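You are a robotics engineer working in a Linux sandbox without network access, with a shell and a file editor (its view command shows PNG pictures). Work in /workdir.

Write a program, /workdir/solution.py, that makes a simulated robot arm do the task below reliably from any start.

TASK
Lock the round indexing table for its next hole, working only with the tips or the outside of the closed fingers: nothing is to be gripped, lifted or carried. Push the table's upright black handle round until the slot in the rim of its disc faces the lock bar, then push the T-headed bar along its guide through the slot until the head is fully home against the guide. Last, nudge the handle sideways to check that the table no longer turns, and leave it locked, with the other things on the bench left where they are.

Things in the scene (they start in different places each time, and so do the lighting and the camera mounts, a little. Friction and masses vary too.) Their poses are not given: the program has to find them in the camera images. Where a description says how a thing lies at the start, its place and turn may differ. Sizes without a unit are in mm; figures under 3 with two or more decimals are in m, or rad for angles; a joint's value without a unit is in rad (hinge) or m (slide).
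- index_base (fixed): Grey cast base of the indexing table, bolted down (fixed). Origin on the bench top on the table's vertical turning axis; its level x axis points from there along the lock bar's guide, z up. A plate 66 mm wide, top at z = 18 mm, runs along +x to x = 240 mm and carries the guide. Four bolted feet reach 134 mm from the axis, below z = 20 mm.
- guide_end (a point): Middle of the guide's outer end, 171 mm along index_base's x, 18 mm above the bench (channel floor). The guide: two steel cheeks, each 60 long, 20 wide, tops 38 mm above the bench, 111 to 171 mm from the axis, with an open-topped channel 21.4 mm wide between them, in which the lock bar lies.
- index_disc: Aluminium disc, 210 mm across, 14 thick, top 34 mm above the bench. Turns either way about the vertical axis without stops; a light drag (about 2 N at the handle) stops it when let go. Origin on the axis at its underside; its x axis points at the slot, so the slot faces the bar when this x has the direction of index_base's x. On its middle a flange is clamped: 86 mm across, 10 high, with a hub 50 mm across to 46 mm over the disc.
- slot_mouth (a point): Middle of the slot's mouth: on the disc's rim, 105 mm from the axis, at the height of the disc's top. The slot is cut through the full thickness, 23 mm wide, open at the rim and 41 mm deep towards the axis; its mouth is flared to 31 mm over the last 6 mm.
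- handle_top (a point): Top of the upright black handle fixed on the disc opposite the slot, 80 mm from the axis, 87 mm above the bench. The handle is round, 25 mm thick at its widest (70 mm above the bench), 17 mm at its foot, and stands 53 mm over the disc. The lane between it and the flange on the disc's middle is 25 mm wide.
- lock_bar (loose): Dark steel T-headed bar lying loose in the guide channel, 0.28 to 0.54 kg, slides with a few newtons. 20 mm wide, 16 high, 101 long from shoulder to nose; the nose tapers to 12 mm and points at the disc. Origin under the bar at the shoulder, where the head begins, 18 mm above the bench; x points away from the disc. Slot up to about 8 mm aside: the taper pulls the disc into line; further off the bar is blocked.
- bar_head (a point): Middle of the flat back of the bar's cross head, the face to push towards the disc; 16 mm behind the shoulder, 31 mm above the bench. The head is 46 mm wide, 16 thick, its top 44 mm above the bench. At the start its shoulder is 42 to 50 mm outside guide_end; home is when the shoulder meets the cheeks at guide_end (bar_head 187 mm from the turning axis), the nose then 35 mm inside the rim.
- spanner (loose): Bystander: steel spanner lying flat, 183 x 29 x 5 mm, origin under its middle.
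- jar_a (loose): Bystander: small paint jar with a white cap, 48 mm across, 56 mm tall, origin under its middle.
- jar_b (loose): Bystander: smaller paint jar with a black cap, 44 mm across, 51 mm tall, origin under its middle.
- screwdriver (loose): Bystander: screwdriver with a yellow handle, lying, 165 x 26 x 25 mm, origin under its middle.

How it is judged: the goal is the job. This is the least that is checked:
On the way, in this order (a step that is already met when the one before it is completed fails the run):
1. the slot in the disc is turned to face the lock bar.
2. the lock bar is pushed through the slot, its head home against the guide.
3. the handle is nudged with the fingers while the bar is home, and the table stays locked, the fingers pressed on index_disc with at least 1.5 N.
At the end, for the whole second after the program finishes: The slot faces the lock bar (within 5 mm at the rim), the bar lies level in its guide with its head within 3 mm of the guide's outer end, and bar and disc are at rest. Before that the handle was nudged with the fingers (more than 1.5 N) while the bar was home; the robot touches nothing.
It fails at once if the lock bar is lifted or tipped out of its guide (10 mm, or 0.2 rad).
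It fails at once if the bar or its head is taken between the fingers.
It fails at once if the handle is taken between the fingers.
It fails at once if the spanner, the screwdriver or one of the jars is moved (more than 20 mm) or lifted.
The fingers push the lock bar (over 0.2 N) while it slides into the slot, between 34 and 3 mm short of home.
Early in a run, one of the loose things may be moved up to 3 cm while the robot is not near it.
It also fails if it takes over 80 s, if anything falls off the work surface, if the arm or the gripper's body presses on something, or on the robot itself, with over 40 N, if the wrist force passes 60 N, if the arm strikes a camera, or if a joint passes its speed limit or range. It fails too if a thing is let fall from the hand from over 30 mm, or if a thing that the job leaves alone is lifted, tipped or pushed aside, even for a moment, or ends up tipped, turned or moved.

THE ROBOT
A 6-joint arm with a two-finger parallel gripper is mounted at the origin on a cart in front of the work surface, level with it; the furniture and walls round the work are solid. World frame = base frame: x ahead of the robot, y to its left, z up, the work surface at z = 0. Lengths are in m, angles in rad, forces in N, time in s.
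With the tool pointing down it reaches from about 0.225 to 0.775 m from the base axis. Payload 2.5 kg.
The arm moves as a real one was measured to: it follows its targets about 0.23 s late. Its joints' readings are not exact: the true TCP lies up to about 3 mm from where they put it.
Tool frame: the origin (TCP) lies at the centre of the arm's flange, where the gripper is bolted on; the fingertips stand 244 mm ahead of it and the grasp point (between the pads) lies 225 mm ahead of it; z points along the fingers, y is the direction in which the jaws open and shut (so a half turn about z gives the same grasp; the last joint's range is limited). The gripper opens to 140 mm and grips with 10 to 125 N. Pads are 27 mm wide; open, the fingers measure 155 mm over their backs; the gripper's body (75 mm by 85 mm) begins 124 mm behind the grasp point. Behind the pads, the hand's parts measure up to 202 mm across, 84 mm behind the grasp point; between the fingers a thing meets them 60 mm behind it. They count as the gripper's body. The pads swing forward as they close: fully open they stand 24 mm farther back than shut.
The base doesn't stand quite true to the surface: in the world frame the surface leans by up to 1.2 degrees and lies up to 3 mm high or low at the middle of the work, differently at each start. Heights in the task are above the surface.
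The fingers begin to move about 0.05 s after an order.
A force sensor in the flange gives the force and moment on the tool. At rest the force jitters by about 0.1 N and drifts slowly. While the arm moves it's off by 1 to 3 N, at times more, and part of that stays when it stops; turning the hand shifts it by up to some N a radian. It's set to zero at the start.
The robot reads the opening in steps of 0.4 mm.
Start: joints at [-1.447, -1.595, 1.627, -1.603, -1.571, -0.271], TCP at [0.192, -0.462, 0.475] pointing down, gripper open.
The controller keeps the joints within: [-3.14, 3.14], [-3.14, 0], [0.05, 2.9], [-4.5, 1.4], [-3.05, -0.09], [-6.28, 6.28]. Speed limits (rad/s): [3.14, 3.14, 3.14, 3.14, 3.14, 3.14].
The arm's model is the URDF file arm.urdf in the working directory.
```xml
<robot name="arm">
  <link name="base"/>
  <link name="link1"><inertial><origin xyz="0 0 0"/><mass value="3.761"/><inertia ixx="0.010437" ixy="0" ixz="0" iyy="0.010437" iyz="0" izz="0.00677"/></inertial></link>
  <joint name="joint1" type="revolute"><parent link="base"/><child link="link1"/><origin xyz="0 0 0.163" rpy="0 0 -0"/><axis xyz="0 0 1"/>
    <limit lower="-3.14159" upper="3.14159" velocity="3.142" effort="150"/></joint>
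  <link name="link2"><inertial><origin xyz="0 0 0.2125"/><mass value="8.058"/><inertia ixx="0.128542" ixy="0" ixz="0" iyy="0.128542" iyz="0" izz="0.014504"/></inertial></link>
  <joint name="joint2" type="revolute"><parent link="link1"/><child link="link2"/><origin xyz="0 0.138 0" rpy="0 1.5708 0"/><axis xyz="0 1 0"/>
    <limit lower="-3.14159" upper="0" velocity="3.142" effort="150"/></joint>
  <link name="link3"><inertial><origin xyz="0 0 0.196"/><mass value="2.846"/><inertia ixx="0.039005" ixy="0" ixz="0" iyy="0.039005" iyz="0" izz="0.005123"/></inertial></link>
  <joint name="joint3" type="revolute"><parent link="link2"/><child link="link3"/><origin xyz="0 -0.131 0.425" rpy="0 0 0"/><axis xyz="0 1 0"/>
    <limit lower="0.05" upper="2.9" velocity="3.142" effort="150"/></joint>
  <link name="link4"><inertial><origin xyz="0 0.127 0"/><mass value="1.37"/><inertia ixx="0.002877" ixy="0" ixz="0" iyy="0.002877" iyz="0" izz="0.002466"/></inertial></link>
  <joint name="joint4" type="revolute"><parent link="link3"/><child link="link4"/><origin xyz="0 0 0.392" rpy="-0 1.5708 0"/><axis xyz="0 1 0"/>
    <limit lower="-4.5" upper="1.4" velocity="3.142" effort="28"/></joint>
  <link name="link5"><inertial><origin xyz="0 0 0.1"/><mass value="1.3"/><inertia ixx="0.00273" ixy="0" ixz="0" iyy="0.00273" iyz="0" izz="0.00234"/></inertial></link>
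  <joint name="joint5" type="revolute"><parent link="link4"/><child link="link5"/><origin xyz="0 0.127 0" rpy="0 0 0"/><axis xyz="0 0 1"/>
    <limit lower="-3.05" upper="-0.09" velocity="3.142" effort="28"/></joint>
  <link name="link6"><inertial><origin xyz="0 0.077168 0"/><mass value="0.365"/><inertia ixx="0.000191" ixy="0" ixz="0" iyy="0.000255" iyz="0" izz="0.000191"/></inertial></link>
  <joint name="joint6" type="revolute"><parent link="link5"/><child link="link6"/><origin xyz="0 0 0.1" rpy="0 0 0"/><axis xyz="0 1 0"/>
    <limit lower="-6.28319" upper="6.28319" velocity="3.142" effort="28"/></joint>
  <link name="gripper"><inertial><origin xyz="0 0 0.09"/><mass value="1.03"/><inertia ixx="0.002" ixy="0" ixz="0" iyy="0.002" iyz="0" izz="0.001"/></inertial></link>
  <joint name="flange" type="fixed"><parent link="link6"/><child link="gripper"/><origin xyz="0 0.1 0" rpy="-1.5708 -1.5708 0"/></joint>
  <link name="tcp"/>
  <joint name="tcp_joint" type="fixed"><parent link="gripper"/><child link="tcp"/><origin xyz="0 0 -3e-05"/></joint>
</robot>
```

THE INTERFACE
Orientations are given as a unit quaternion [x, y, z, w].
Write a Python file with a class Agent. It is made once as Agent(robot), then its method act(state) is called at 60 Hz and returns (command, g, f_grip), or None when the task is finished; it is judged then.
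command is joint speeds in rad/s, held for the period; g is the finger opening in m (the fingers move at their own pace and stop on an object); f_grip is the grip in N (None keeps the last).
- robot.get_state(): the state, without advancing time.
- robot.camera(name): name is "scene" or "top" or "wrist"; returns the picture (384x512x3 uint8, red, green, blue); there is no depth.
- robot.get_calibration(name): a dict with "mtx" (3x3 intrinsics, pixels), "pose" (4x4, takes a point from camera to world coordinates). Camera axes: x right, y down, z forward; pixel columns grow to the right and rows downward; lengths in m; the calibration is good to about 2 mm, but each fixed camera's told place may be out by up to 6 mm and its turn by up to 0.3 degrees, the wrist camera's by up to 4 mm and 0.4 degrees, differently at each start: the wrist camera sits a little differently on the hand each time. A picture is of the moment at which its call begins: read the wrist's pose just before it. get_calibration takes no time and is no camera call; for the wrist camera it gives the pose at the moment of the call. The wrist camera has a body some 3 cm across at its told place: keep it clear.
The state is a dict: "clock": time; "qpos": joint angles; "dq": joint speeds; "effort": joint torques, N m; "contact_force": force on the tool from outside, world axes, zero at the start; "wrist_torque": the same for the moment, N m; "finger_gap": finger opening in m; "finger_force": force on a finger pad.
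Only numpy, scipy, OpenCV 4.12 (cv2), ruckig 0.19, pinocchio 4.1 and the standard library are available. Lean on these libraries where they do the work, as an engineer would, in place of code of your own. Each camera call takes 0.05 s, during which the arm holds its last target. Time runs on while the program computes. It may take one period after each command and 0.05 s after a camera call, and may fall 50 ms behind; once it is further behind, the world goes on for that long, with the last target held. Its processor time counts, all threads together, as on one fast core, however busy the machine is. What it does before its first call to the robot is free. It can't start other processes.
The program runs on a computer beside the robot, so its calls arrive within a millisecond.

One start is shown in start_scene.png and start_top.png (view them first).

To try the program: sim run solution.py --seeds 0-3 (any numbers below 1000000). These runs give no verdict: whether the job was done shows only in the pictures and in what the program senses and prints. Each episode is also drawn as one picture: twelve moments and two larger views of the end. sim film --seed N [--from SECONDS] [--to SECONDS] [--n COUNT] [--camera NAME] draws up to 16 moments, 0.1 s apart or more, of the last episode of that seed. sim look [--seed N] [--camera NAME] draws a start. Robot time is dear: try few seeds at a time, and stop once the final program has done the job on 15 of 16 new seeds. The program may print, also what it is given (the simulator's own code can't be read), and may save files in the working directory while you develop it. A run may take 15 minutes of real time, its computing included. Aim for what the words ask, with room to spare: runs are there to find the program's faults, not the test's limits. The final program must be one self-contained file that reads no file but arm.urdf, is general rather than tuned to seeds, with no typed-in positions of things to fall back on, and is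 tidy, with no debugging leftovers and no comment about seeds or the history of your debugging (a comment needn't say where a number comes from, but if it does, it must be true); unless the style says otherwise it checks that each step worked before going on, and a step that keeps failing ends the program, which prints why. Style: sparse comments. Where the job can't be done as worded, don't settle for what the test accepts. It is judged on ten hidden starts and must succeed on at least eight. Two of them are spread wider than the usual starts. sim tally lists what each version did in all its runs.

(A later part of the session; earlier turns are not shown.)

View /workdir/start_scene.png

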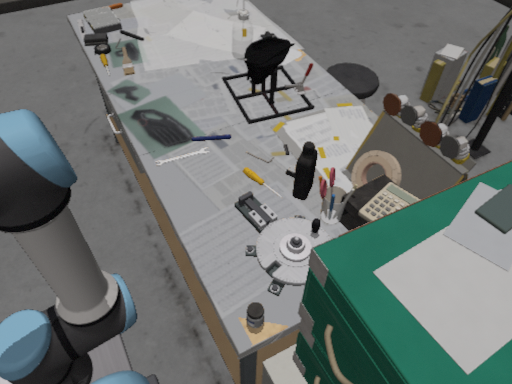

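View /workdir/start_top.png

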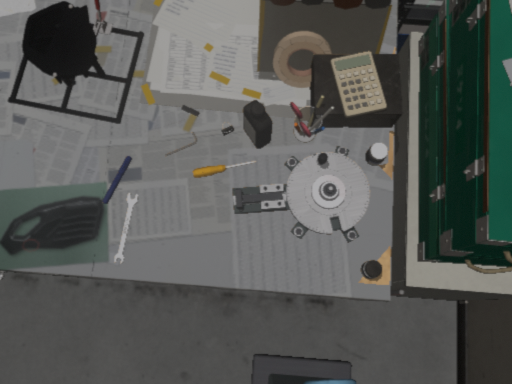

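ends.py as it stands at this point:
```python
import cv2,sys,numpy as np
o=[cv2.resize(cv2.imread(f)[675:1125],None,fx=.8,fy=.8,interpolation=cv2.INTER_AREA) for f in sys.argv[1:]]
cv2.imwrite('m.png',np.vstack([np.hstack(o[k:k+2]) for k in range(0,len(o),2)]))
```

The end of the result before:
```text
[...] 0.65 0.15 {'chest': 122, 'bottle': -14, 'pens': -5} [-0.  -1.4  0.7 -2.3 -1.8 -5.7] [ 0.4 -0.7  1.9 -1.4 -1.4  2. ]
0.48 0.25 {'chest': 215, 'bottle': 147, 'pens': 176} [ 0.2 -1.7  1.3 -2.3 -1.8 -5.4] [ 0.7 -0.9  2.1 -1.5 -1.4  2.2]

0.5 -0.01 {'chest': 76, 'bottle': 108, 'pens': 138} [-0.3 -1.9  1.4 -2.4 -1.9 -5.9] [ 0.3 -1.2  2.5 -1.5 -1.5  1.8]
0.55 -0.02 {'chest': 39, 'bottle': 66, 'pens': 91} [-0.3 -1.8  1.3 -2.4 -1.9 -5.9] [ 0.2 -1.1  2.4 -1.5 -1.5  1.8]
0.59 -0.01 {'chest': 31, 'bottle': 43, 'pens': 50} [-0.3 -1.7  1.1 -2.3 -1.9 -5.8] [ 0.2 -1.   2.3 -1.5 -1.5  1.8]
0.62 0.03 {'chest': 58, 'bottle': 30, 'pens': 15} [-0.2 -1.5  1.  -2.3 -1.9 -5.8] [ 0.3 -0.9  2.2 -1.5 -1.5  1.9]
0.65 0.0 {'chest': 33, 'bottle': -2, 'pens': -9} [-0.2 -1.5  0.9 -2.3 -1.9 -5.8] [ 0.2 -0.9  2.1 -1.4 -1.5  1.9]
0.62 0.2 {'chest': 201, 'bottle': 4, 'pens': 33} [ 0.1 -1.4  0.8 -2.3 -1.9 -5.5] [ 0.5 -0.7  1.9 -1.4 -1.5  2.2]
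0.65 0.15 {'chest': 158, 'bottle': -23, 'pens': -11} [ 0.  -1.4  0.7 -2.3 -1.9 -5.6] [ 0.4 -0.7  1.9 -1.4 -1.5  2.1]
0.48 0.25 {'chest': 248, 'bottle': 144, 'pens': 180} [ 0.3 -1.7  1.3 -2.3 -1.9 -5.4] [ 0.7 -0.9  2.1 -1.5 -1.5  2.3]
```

```bash
cd /workdir; sim run solution.py --seeds 103 | grep -v printed;  sim run solution.py --seeds 200-207 | tee a.log | grep -v -E "printed|drawn"; python3 ends.py $(grep -o '/workdir/pics/film.*png' a.log)
```

View /workdir/m.png

```text
seed 103: ran (43.37 s, 0.48 s of it while the program computed)
  peaks (forces smoothed over 0.04 s; joint_speed as a share of its limit): {'wrist_N': 13.59, 'joint_speed': 0.78}
    4.5 s: slot +249.9 mm round the rim, bar 43.0 mm from home.
    7.0 s: slot +246.8 mm round the rim, bar 45.0 mm from home.
    19.7 s: slot +1.4 mm round the rim, bar 43.0 mm from home.
    Bar stopped with the fingers +0.1 mm from home.
    Handle held under 5.4 N.
    42.0 s: slot +1.7 mm round the rim, bar 0.0 mm from home.
    The table is locked.
seed 103 drawn, picture: /workdir/pics/film_25_103.png
1 run
seed 200: ran (41.29 s, 0.47 s of it while the program computed)
  peaks (forces smoothed over 0.04 s; joint_speed as a share of its limit): {'wrist_N': 13.91, 'joint_speed': 0.76}
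    4.3 s: slot -176.3 mm round the rim, bar 45.5 mm from home.
    6.8 s: slot -177.4 mm round the rim, bar 45.0 mm from home.
    18.1 s: slot +1.6 mm round the rim, bar 45.5 mm from home.
    Bar stopped with the fingers +0.2 mm from home.
    Handle held under 6.0 N.
    39.9 s: slot +1.9 mm round the rim, bar 0.0 mm from home.
    The table is locked.
seed 201: ran (42.38 s, 0.5 s of it while the program computed)
  peaks (forces smoothed over 0.04 s; joint_speed as a share of its limit): {'wrist_N': 13.25, 'joint_speed': 0.77}
    4.7 s: slot +182.1 mm round the rim, bar 46.0 mm from home.
    7.2 s: slot +183.3 mm round the rim, bar 31.0 mm from home.
    18.9 s: slot +1.1 mm round the rim, bar 44.5 mm from home.
    Bar stopped with the fingers +0.1 mm from home.
    Handle held under 5.2 N.
    41.0 s: slot +2.2 mm round the rim, bar 0.0 mm from home.
    The table is locked.
seed 202: ran (41.46 s, 0.57 s of it while the program computed)
  peaks (forces smoothed over 0.04 s; joint_speed as a share of its limit): {'wrist_N': 13.23, 'joint_speed': 0.78}
    4.5 s: slot -142.7 mm round the rim, bar 48.5 mm from home.
    7.0 s: slot -142.7 mm round the rim, bar 36.0 mm from home.
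    17.9 s: slot +0.8 mm round the rim, bar 47.5 mm from home.
    Bar stopped with the fingers +0.2 mm from home.
    Handle held under 5.6 N.
    40.1 s: slot +2.6 mm round the rim, bar -0.5 mm from home.
    The table is locked.
seed 203: ran (42.73 s, 0.41 s of it while the program computed)
  peaks (forces smoothed over 0.04 s; joint_speed as a share of its limit): {'wrist_N': 13.05, 'joint_speed': 0.72}
    4.4 s: slot +304.3 mm round the rim, bar 46.5 mm from home.
    6.9 s: slot +303.5 mm round the rim, bar 46.5 mm from home.
    19.3 s: slot +1.1 mm round the rim, bar 47.0 mm from home.
    Bar stopped with the fingers +0.4 mm from home.
    Handle held under 5.5 N.
    41.4 s: slot +1.5 mm round the rim, bar 0.0 mm from home.
    The table is locked.
seed 204: ran (40.88 s, 0.44 s of it while the program computed)
  peaks (forces smoothed over 0.04 s; joint_speed as a share of its limit): {'wrist_N': 12.95, 'joint_speed': 0.78}
    4.6 s: slot -105.1 mm round the rim, bar 46.5 mm from home.
    7.1 s: slot -105.9 mm round the rim, bar 45.5 mm from home.
    17.8 s: slot +1.6 mm round the rim, bar 45.5 mm from home.
    Bar stopped with the fingers +0.3 mm from home.
    Handle held under 5.5 N.
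    39.5 s: slot +2.1 mm round the rim, bar -0.5 mm from home.
    The table is locked.
seed 205: ran (42.82 s, 0.53 s of it while the program computed)
  peaks (forces smoothed over 0.04 s; joint_speed as a share of its limit): {'wrist_N': 13.25, 'joint_speed': 0.73}
    4.6 s: slot +291.5 mm round the rim, bar 42.5 mm from home.
    7.2 s: slot +291.3 mm round the rim, bar 42.5 mm from home.
    19.4 s: slot +1.5 mm round the rim, bar 42.0 mm from home.
    Bar stopped with the fingers +0.3 mm from home.
    Handle held under 5.6 N.
    41.4 s: slot +2.3 mm round the rim, bar -0.5 mm from home.
    The table is locked.
seed 206: ran (42.56 s, 0.47 s of it while the program computed)
  peaks (forces smoothed over 0.04 s; joint_speed as a share of its limit): {'wrist_N': 13.8, 'joint_speed': 0.79}
    4.5 s: slot +235.0 mm round the rim, bar 49.0 mm from home.
    7.0 s: slot +234.6 mm round the rim, bar 49.0 mm from home.
    19.5 s: slot +2.1 mm round the rim, bar 48.5 mm from home.
    Bar stopped with the fingers +0.2 mm from home.
    Handle held under 5.1 N.
    41.2 s: slot +2.3 mm round the rim, bar -0.5 mm from home.
    The table is locked.
seed 207: ran (52.98 s, 0.48 s of it while the program computed)
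  peaks (forces smoothed over 0.04 s; joint_speed as a share of its limit): {'wrist_N': 13.38, 'joint_speed': 0.76}
    4.5 s: slot -181.2 mm round the rim, bar 46.5 mm from home.
    7.1 s: slot -183.1 mm round the rim, bar 45.5 mm from home.
    18.4 s: slot +0.3 mm round the rim, bar 45.0 mm from home.
    Bar stopped with the fingers +0.1 mm from home.
    Handle held under 5.9 N.
    40.6 s: slot +2.9 mm round the rim, bar 3.5 mm from home.
    Bar stopped with the fingers +0.1 mm from home.
    The table is locked.
8 run
```

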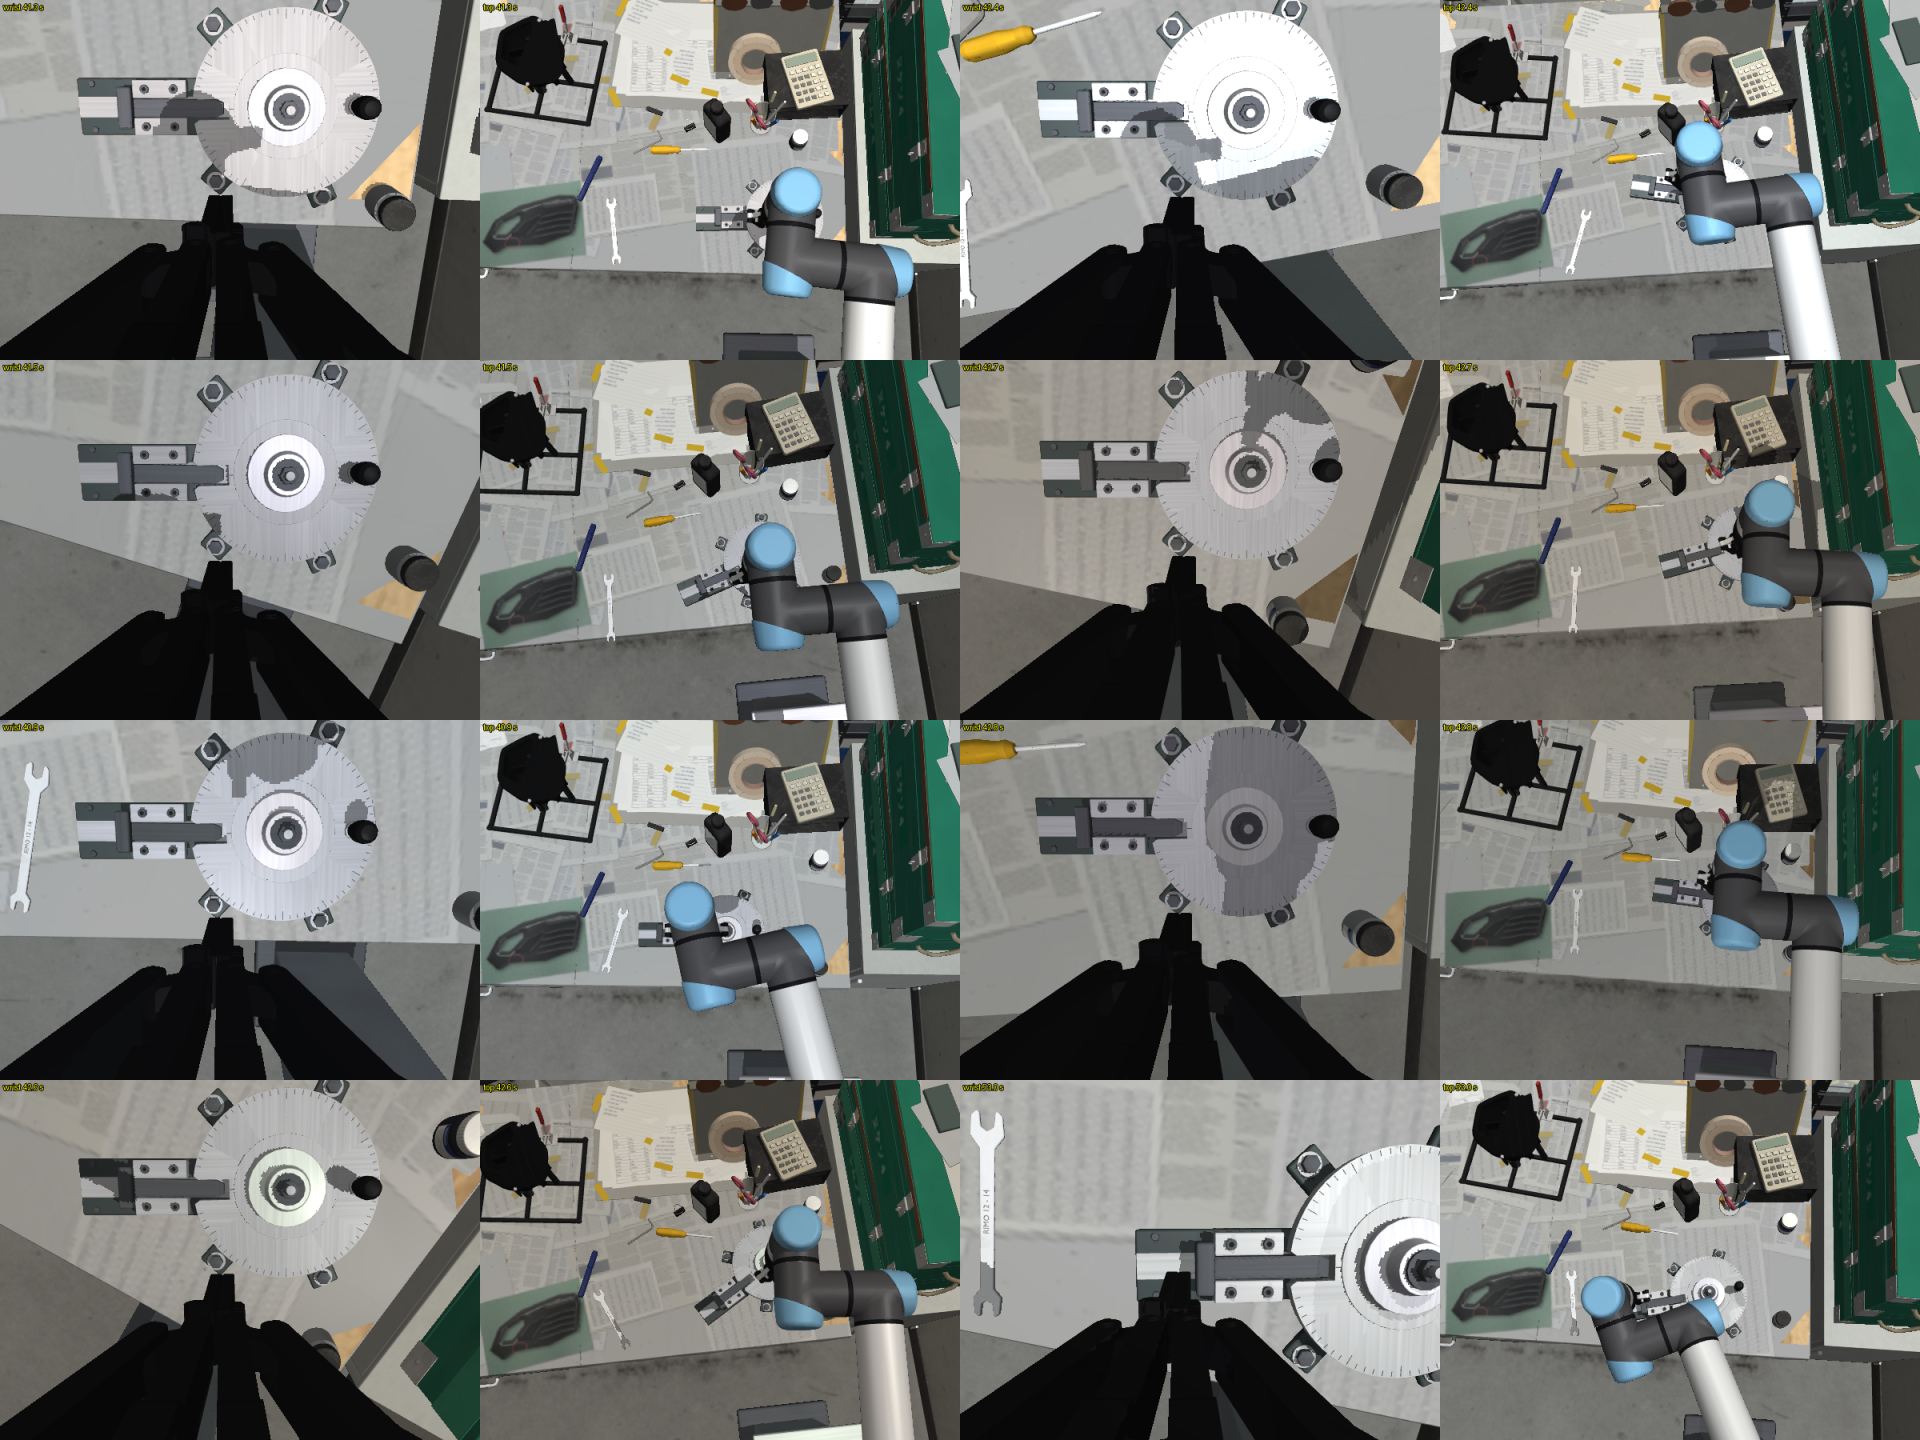

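```bash
cd /workdir; sim run solution.py --seeds 208-215 | tee b.log | grep -v -E "printed|drawn"; python3 ends.py $(grep -o '/workdir/pics/film.*png' b.log)
```

View /workdir/m.png

```text
seed 208: ran (42.67 s, 0.62 s of it while the program computed)
  peaks (forces smoothed over 0.04 s; joint_speed as a share of its limit): {'wrist_N': 12.95, 'joint_speed': 0.74}
    4.8 s: slot -237.0 mm round the rim, bar 49.5 mm from home.
    7.3 s: slot -238.8 mm round the rim, bar 48.5 mm from home.
    19.1 s: slot -0.7 mm round the rim, bar 49.5 mm from home.
    Bar stopped with the fingers +0.1 mm from home.
    Handle held under 4.9 N.
    41.3 s: slot +1.8 mm round the rim, bar 0.5 mm from home.
    The table is locked.
seed 209: ran (50.18 s, 0.5 s of it while the program computed)
  peaks (forces smoothed over 0.04 s; joint_speed as a share of its limit): {'wrist_N': 12.64, 'joint_speed': 0.78}
    4.6 s: slot +158.0 mm round the rim, bar 48.0 mm from home.
    7.2 s: slot +159.3 mm round the rim, bar 47.5 mm from home.
    18.6 s: slot +2.6 mm round the rim, bar 47.5 mm from home.
    27.0 s: slot -0.0 mm round the rim, bar 46.5 mm from home.
    Bar stopped with the fingers +0.2 mm from home.
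    Handle held under 5.8 N.
    48.8 s: slot +2.3 mm round the rim, bar -0.5 mm from home.
    The table is locked.
seed 210: ran (51.59 s, 0.62 s of it while the program computed)
  peaks (forces smoothed over 0.04 s; joint_speed as a share of its limit): {'wrist_N': 13.53, 'joint_speed': 0.78}
    4.7 s: slot +244.8 mm round the rim, bar 43.5 mm from home.
    7.2 s: slot +245.7 mm round the rim, bar 42.5 mm from home.
    19.9 s: slot +3.2 mm round the rim, bar 43.0 mm from home.
    28.4 s: slot -0.7 mm round the rim, bar 43.5 mm from home.
    Bar stopped with the fingers +0.2 mm from home.
    Handle held under 5.5 N.
    50.2 s: slot +2.1 mm round the rim, bar -0.5 mm from home.
    The table is locked.
seed 211: ran (43.17 s, 0.35 s of it while the program computed)
  peaks (forces smoothed over 0.04 s; joint_speed as a share of its limit): {'wrist_N': 13.22, 'joint_speed': 0.79}
    4.3 s: slot +246.6 mm round the rim, bar 50.0 mm from home.
    6.8 s: slot +247.3 mm round the rim, bar 49.0 mm from home.
    19.6 s: slot +1.2 mm round the rim, bar 49.0 mm from home.
    Bar stopped with the fingers +0.5 mm from home.
    Handle held under 5.5 N.
    41.8 s: slot +2.3 mm round the rim, bar 0.5 mm from home.
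    The table is locked.
seed 212: ran (42.75 s, 0.48 s of it while the program computed)
  peaks (forces smoothed over 0.04 s; joint_speed as a share of its limit): {'wrist_N': 14.56, 'joint_speed': 0.76}
    4.3 s: slot -313.8 mm round the rim, bar 43.0 mm from home.
    6.9 s: slot -315.6 mm round the rim, bar 42.5 mm from home.
    19.4 s: slot +1.3 mm round the rim, bar 42.5 mm from home.
    Bar stopped with the fingers +0.1 mm from home.
    Handle held under 5.0 N.
    41.4 s: slot +2.3 mm round the rim, bar -0.5 mm from home.
    The table is locked.
seed 213: ran (43.73 s, 0.44 s of it while the program computed)
  peaks (forces smoothed over 0.04 s; joint_speed as a share of its limit): {'wrist_N': 13.35, 'joint_speed': 0.79}
    4.4 s: slot +281.1 mm round the rim, bar 48.5 mm from home.
    6.9 s: slot +280.3 mm round the rim, bar 48.5 mm from home.
    20.2 s: slot +0.8 mm round the rim, bar 49.0 mm from home.
    Bar stopped with the fingers +0.3 mm from home.
    Handle held under 5.6 N.
    42.4 s: slot +1.4 mm round the rim, bar 0.0 mm from home.
    The table is locked.
seed 214: ran (41.5 s, 0.48 s of it while the program computed)
  peaks (forces smoothed over 0.04 s; joint_speed as a share of its limit): {'wrist_N': 13.56, 'joint_speed': 0.78}
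    4.5 s: slot +125.0 mm round the rim, bar 50.5 mm from home.
    7.1 s: slot +126.9 mm round the rim, bar 49.5 mm from home.
    18.0 s: slot +1.1 mm round the rim, bar 51.0 mm from home.
    Bar stopped with the fingers +0.1 mm from home.
    Handle held under 4.9 N.
    40.1 s: slot +2.5 mm round the rim, bar -0.5 mm from home.
    The table is locked.
seed 215: ran (43.04 s, 0.44 s of it while the program computed)
  peaks (forces smoothed over 0.04 s; joint_speed as a share of its limit): {'wrist_N': 13.33, 'joint_speed': 0.74}
    4.5 s: slot -312.9 mm round the rim, bar 48.0 mm from home.
    7.1 s: slot -313.2 mm round the rim, bar 47.5 mm from home.
    19.6 s: slot +0.6 mm round the rim, bar 49.0 mm from home.
    Bar stopped with the fingers +0.3 mm from home.
    Handle held under 5.0 N.
    41.7 s: slot +2.5 mm round the rim, bar 0.0 mm from home.
    The table is locked.
8 run
```

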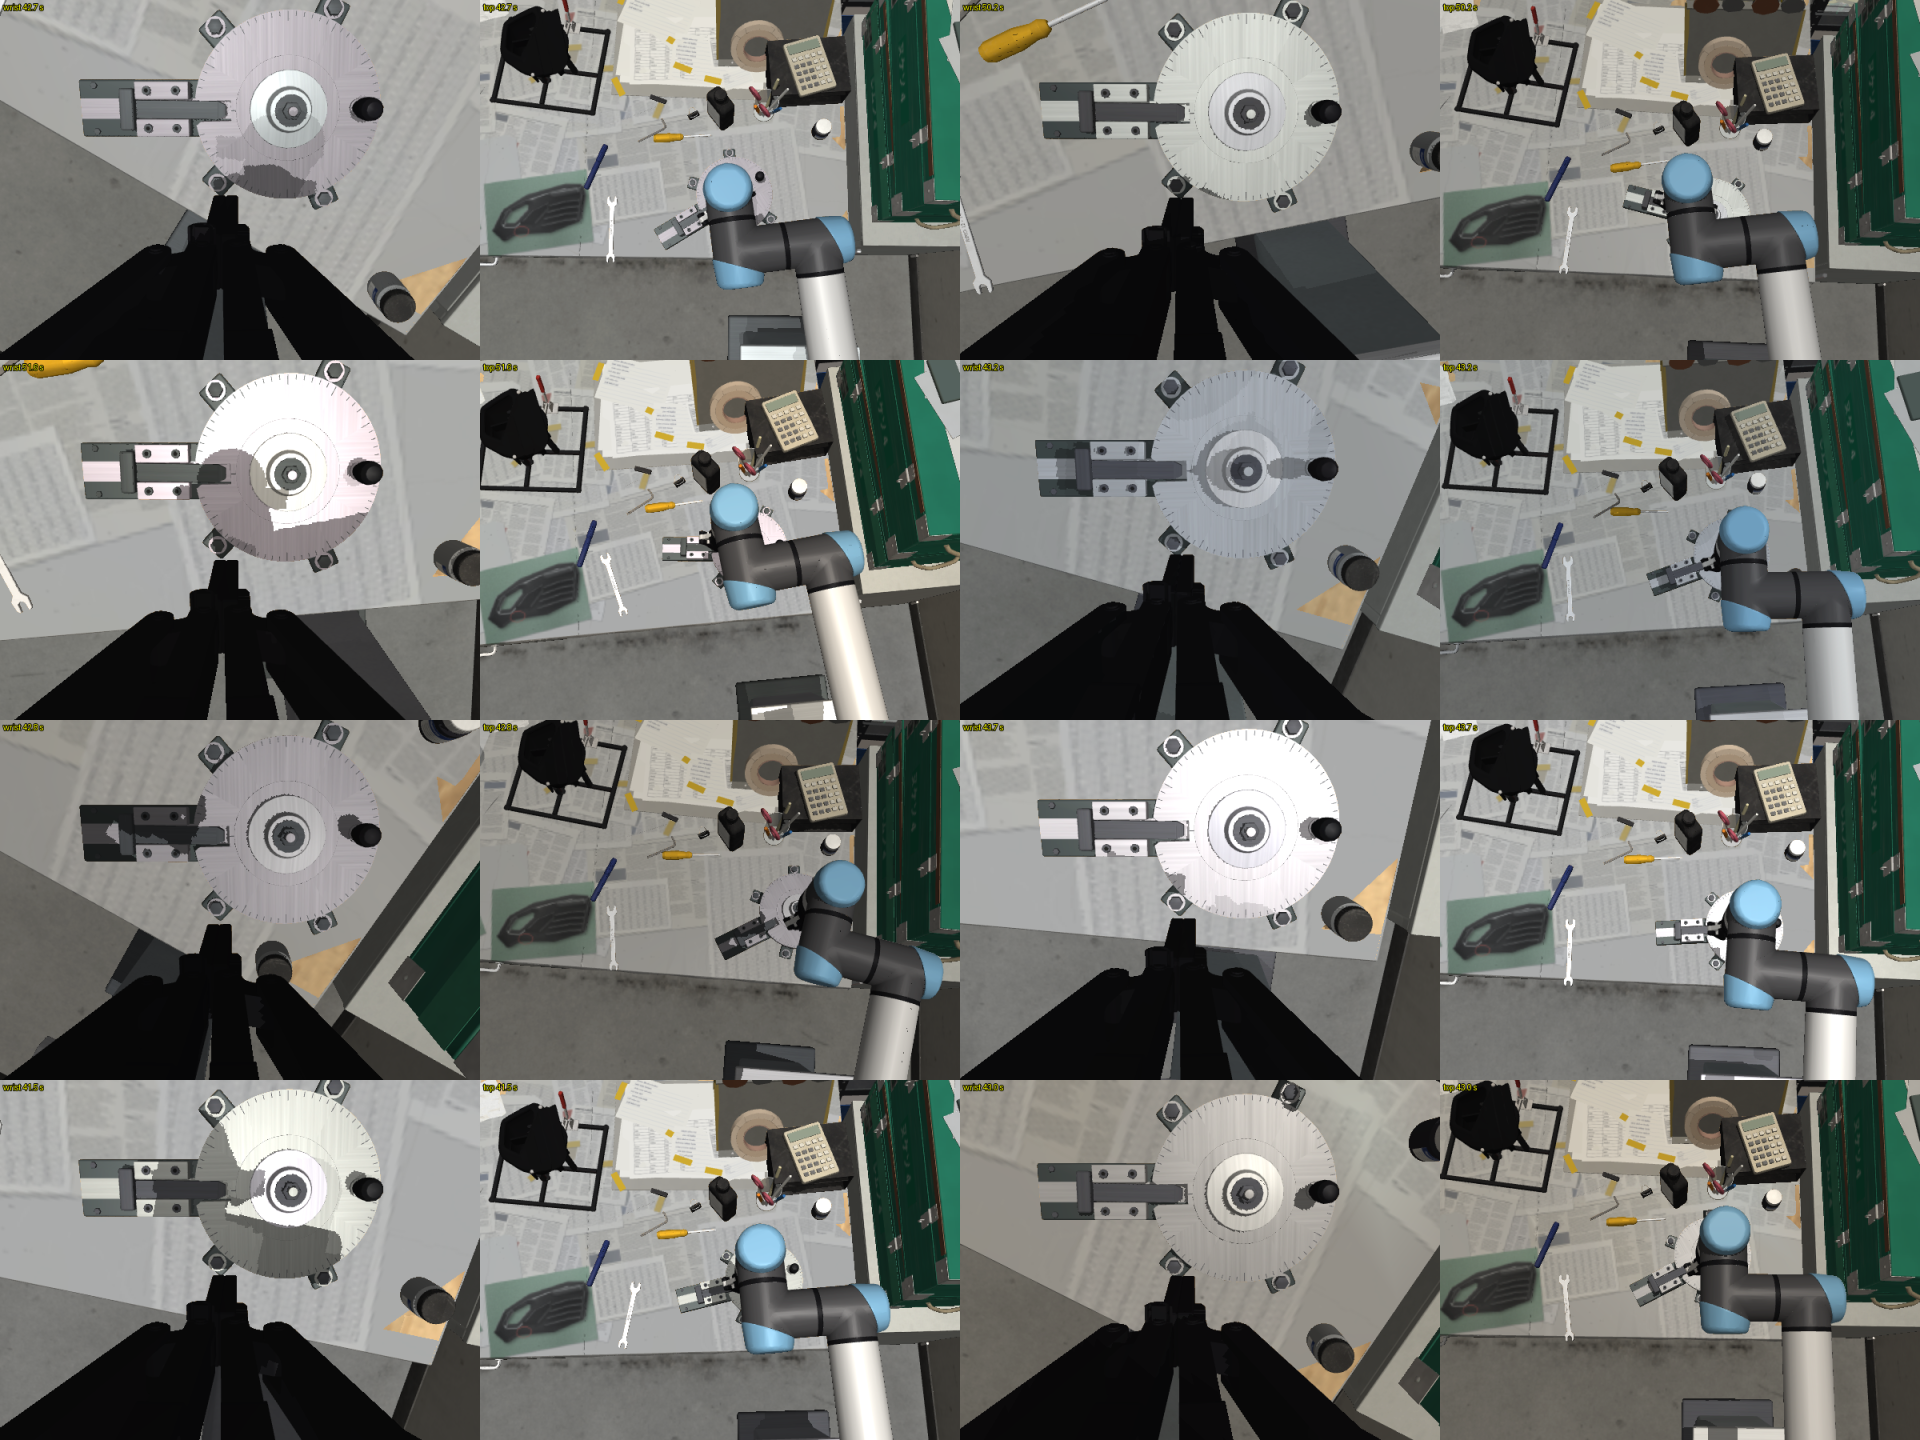

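```bash
cd /workdir; mkdir -p scratch; mv d probe*.py fault*.py dev.py tail.py t[0-3].py v[0-2].py tri.py an.py cl.py ends.py *.log m.png top.png scene.png scratch/; rm -rf __pycache__; ls; sim tally; grep -n "#" solution.py; python3 -m pyflakes solution.py 2>&1 | head -3; wc -l solution.py
```

```text
arm.urdf
pics
scratch
solution.py
start_scene.png
start_top.png
version 1, probe0.py: 2 runs, on seeds 1-2; peak wrist force 0 N, highest fall 0 mm, largest shift of a thing to be left alone 0 mm
version 2, probe1.py: 1 runs, on seeds 2; peak wrist force 1 N, highest fall 0 mm, largest shift of a thing to be left alone 0 mm
version 3, dev.py: 1 runs, on seeds 2; peak wrist force 15 N, highest fall 0 mm, largest shift of a thing to be left alone 0 mm
version 4, dev.py: 4 runs, on seeds 17,22-23,25; peak wrist force 13 N, highest fall 0 mm, largest shift of a thing to be left alone 0 mm
version 5, dev.py: 3 runs, on seeds 20,23,25; peak wrist force 13 N, highest fall 0 mm, largest shift of a thing to be left alone 0 mm
version 6, probe2.py: 3 runs, on seeds 20,23,25; peak wrist force 10 N, highest fall 0 mm, largest shift of a thing to be left alone 0 mm
version 7, faultA.py: 1 runs, on seeds 1; peak wrist force 14 N, highest fall 0 mm, largest shift of a thing to be left alone 0 mm
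version 8, faultB.py: 1 runs, on seeds 4; peak wrist force 22 N, highest fall 0 mm, largest shift of a thing to be left alone 0 mm
version 9, solution.py: 8 runs, on seeds 100-107; peak wrist force 14 N, highest fall 0 mm, largest shift of a thing to be left alone 0 mm
version 10, solution.py as it stands: 17 runs, on seeds 103,200-215; peak wrist force 15 N, highest fall 0 mm, largest shift of a thing to be left alone 0 mm
21:# Hand
29:# Table, in the frame of its base
39:# Fingertip heights above the bench
45:# Leaning in over the disc keeps the wrist and knuckles away from things round the table.
47:# The forearm runs to the right of the hand; a further lean to the left keeps it off the furniture there.
49:# At the bar: sideways for the same reason, and back so that the very tip meets the head at mid height.
96:    slot: float = 0.0  # angle from the guide to the slot
97:    gap: float = 0.0  # bar's distance from home
201:    # A shadow's edge makes a step too, but has something light shortly before it.
283:        # The bench is nearly level, so tilt is pulled towards zero.
390:    # Sensing
402:    # Motion: these generators yield one joint target per period.
480:    # The job
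506:        # The camera's mounting error cancels between two opposite views.
582:        direction = 1 if np.sin(table.yaw) > 0 else -1  # from the robot's side
607:            # The head's shadow can make the bar look short of home; touch then decides.
611 solution.py
```

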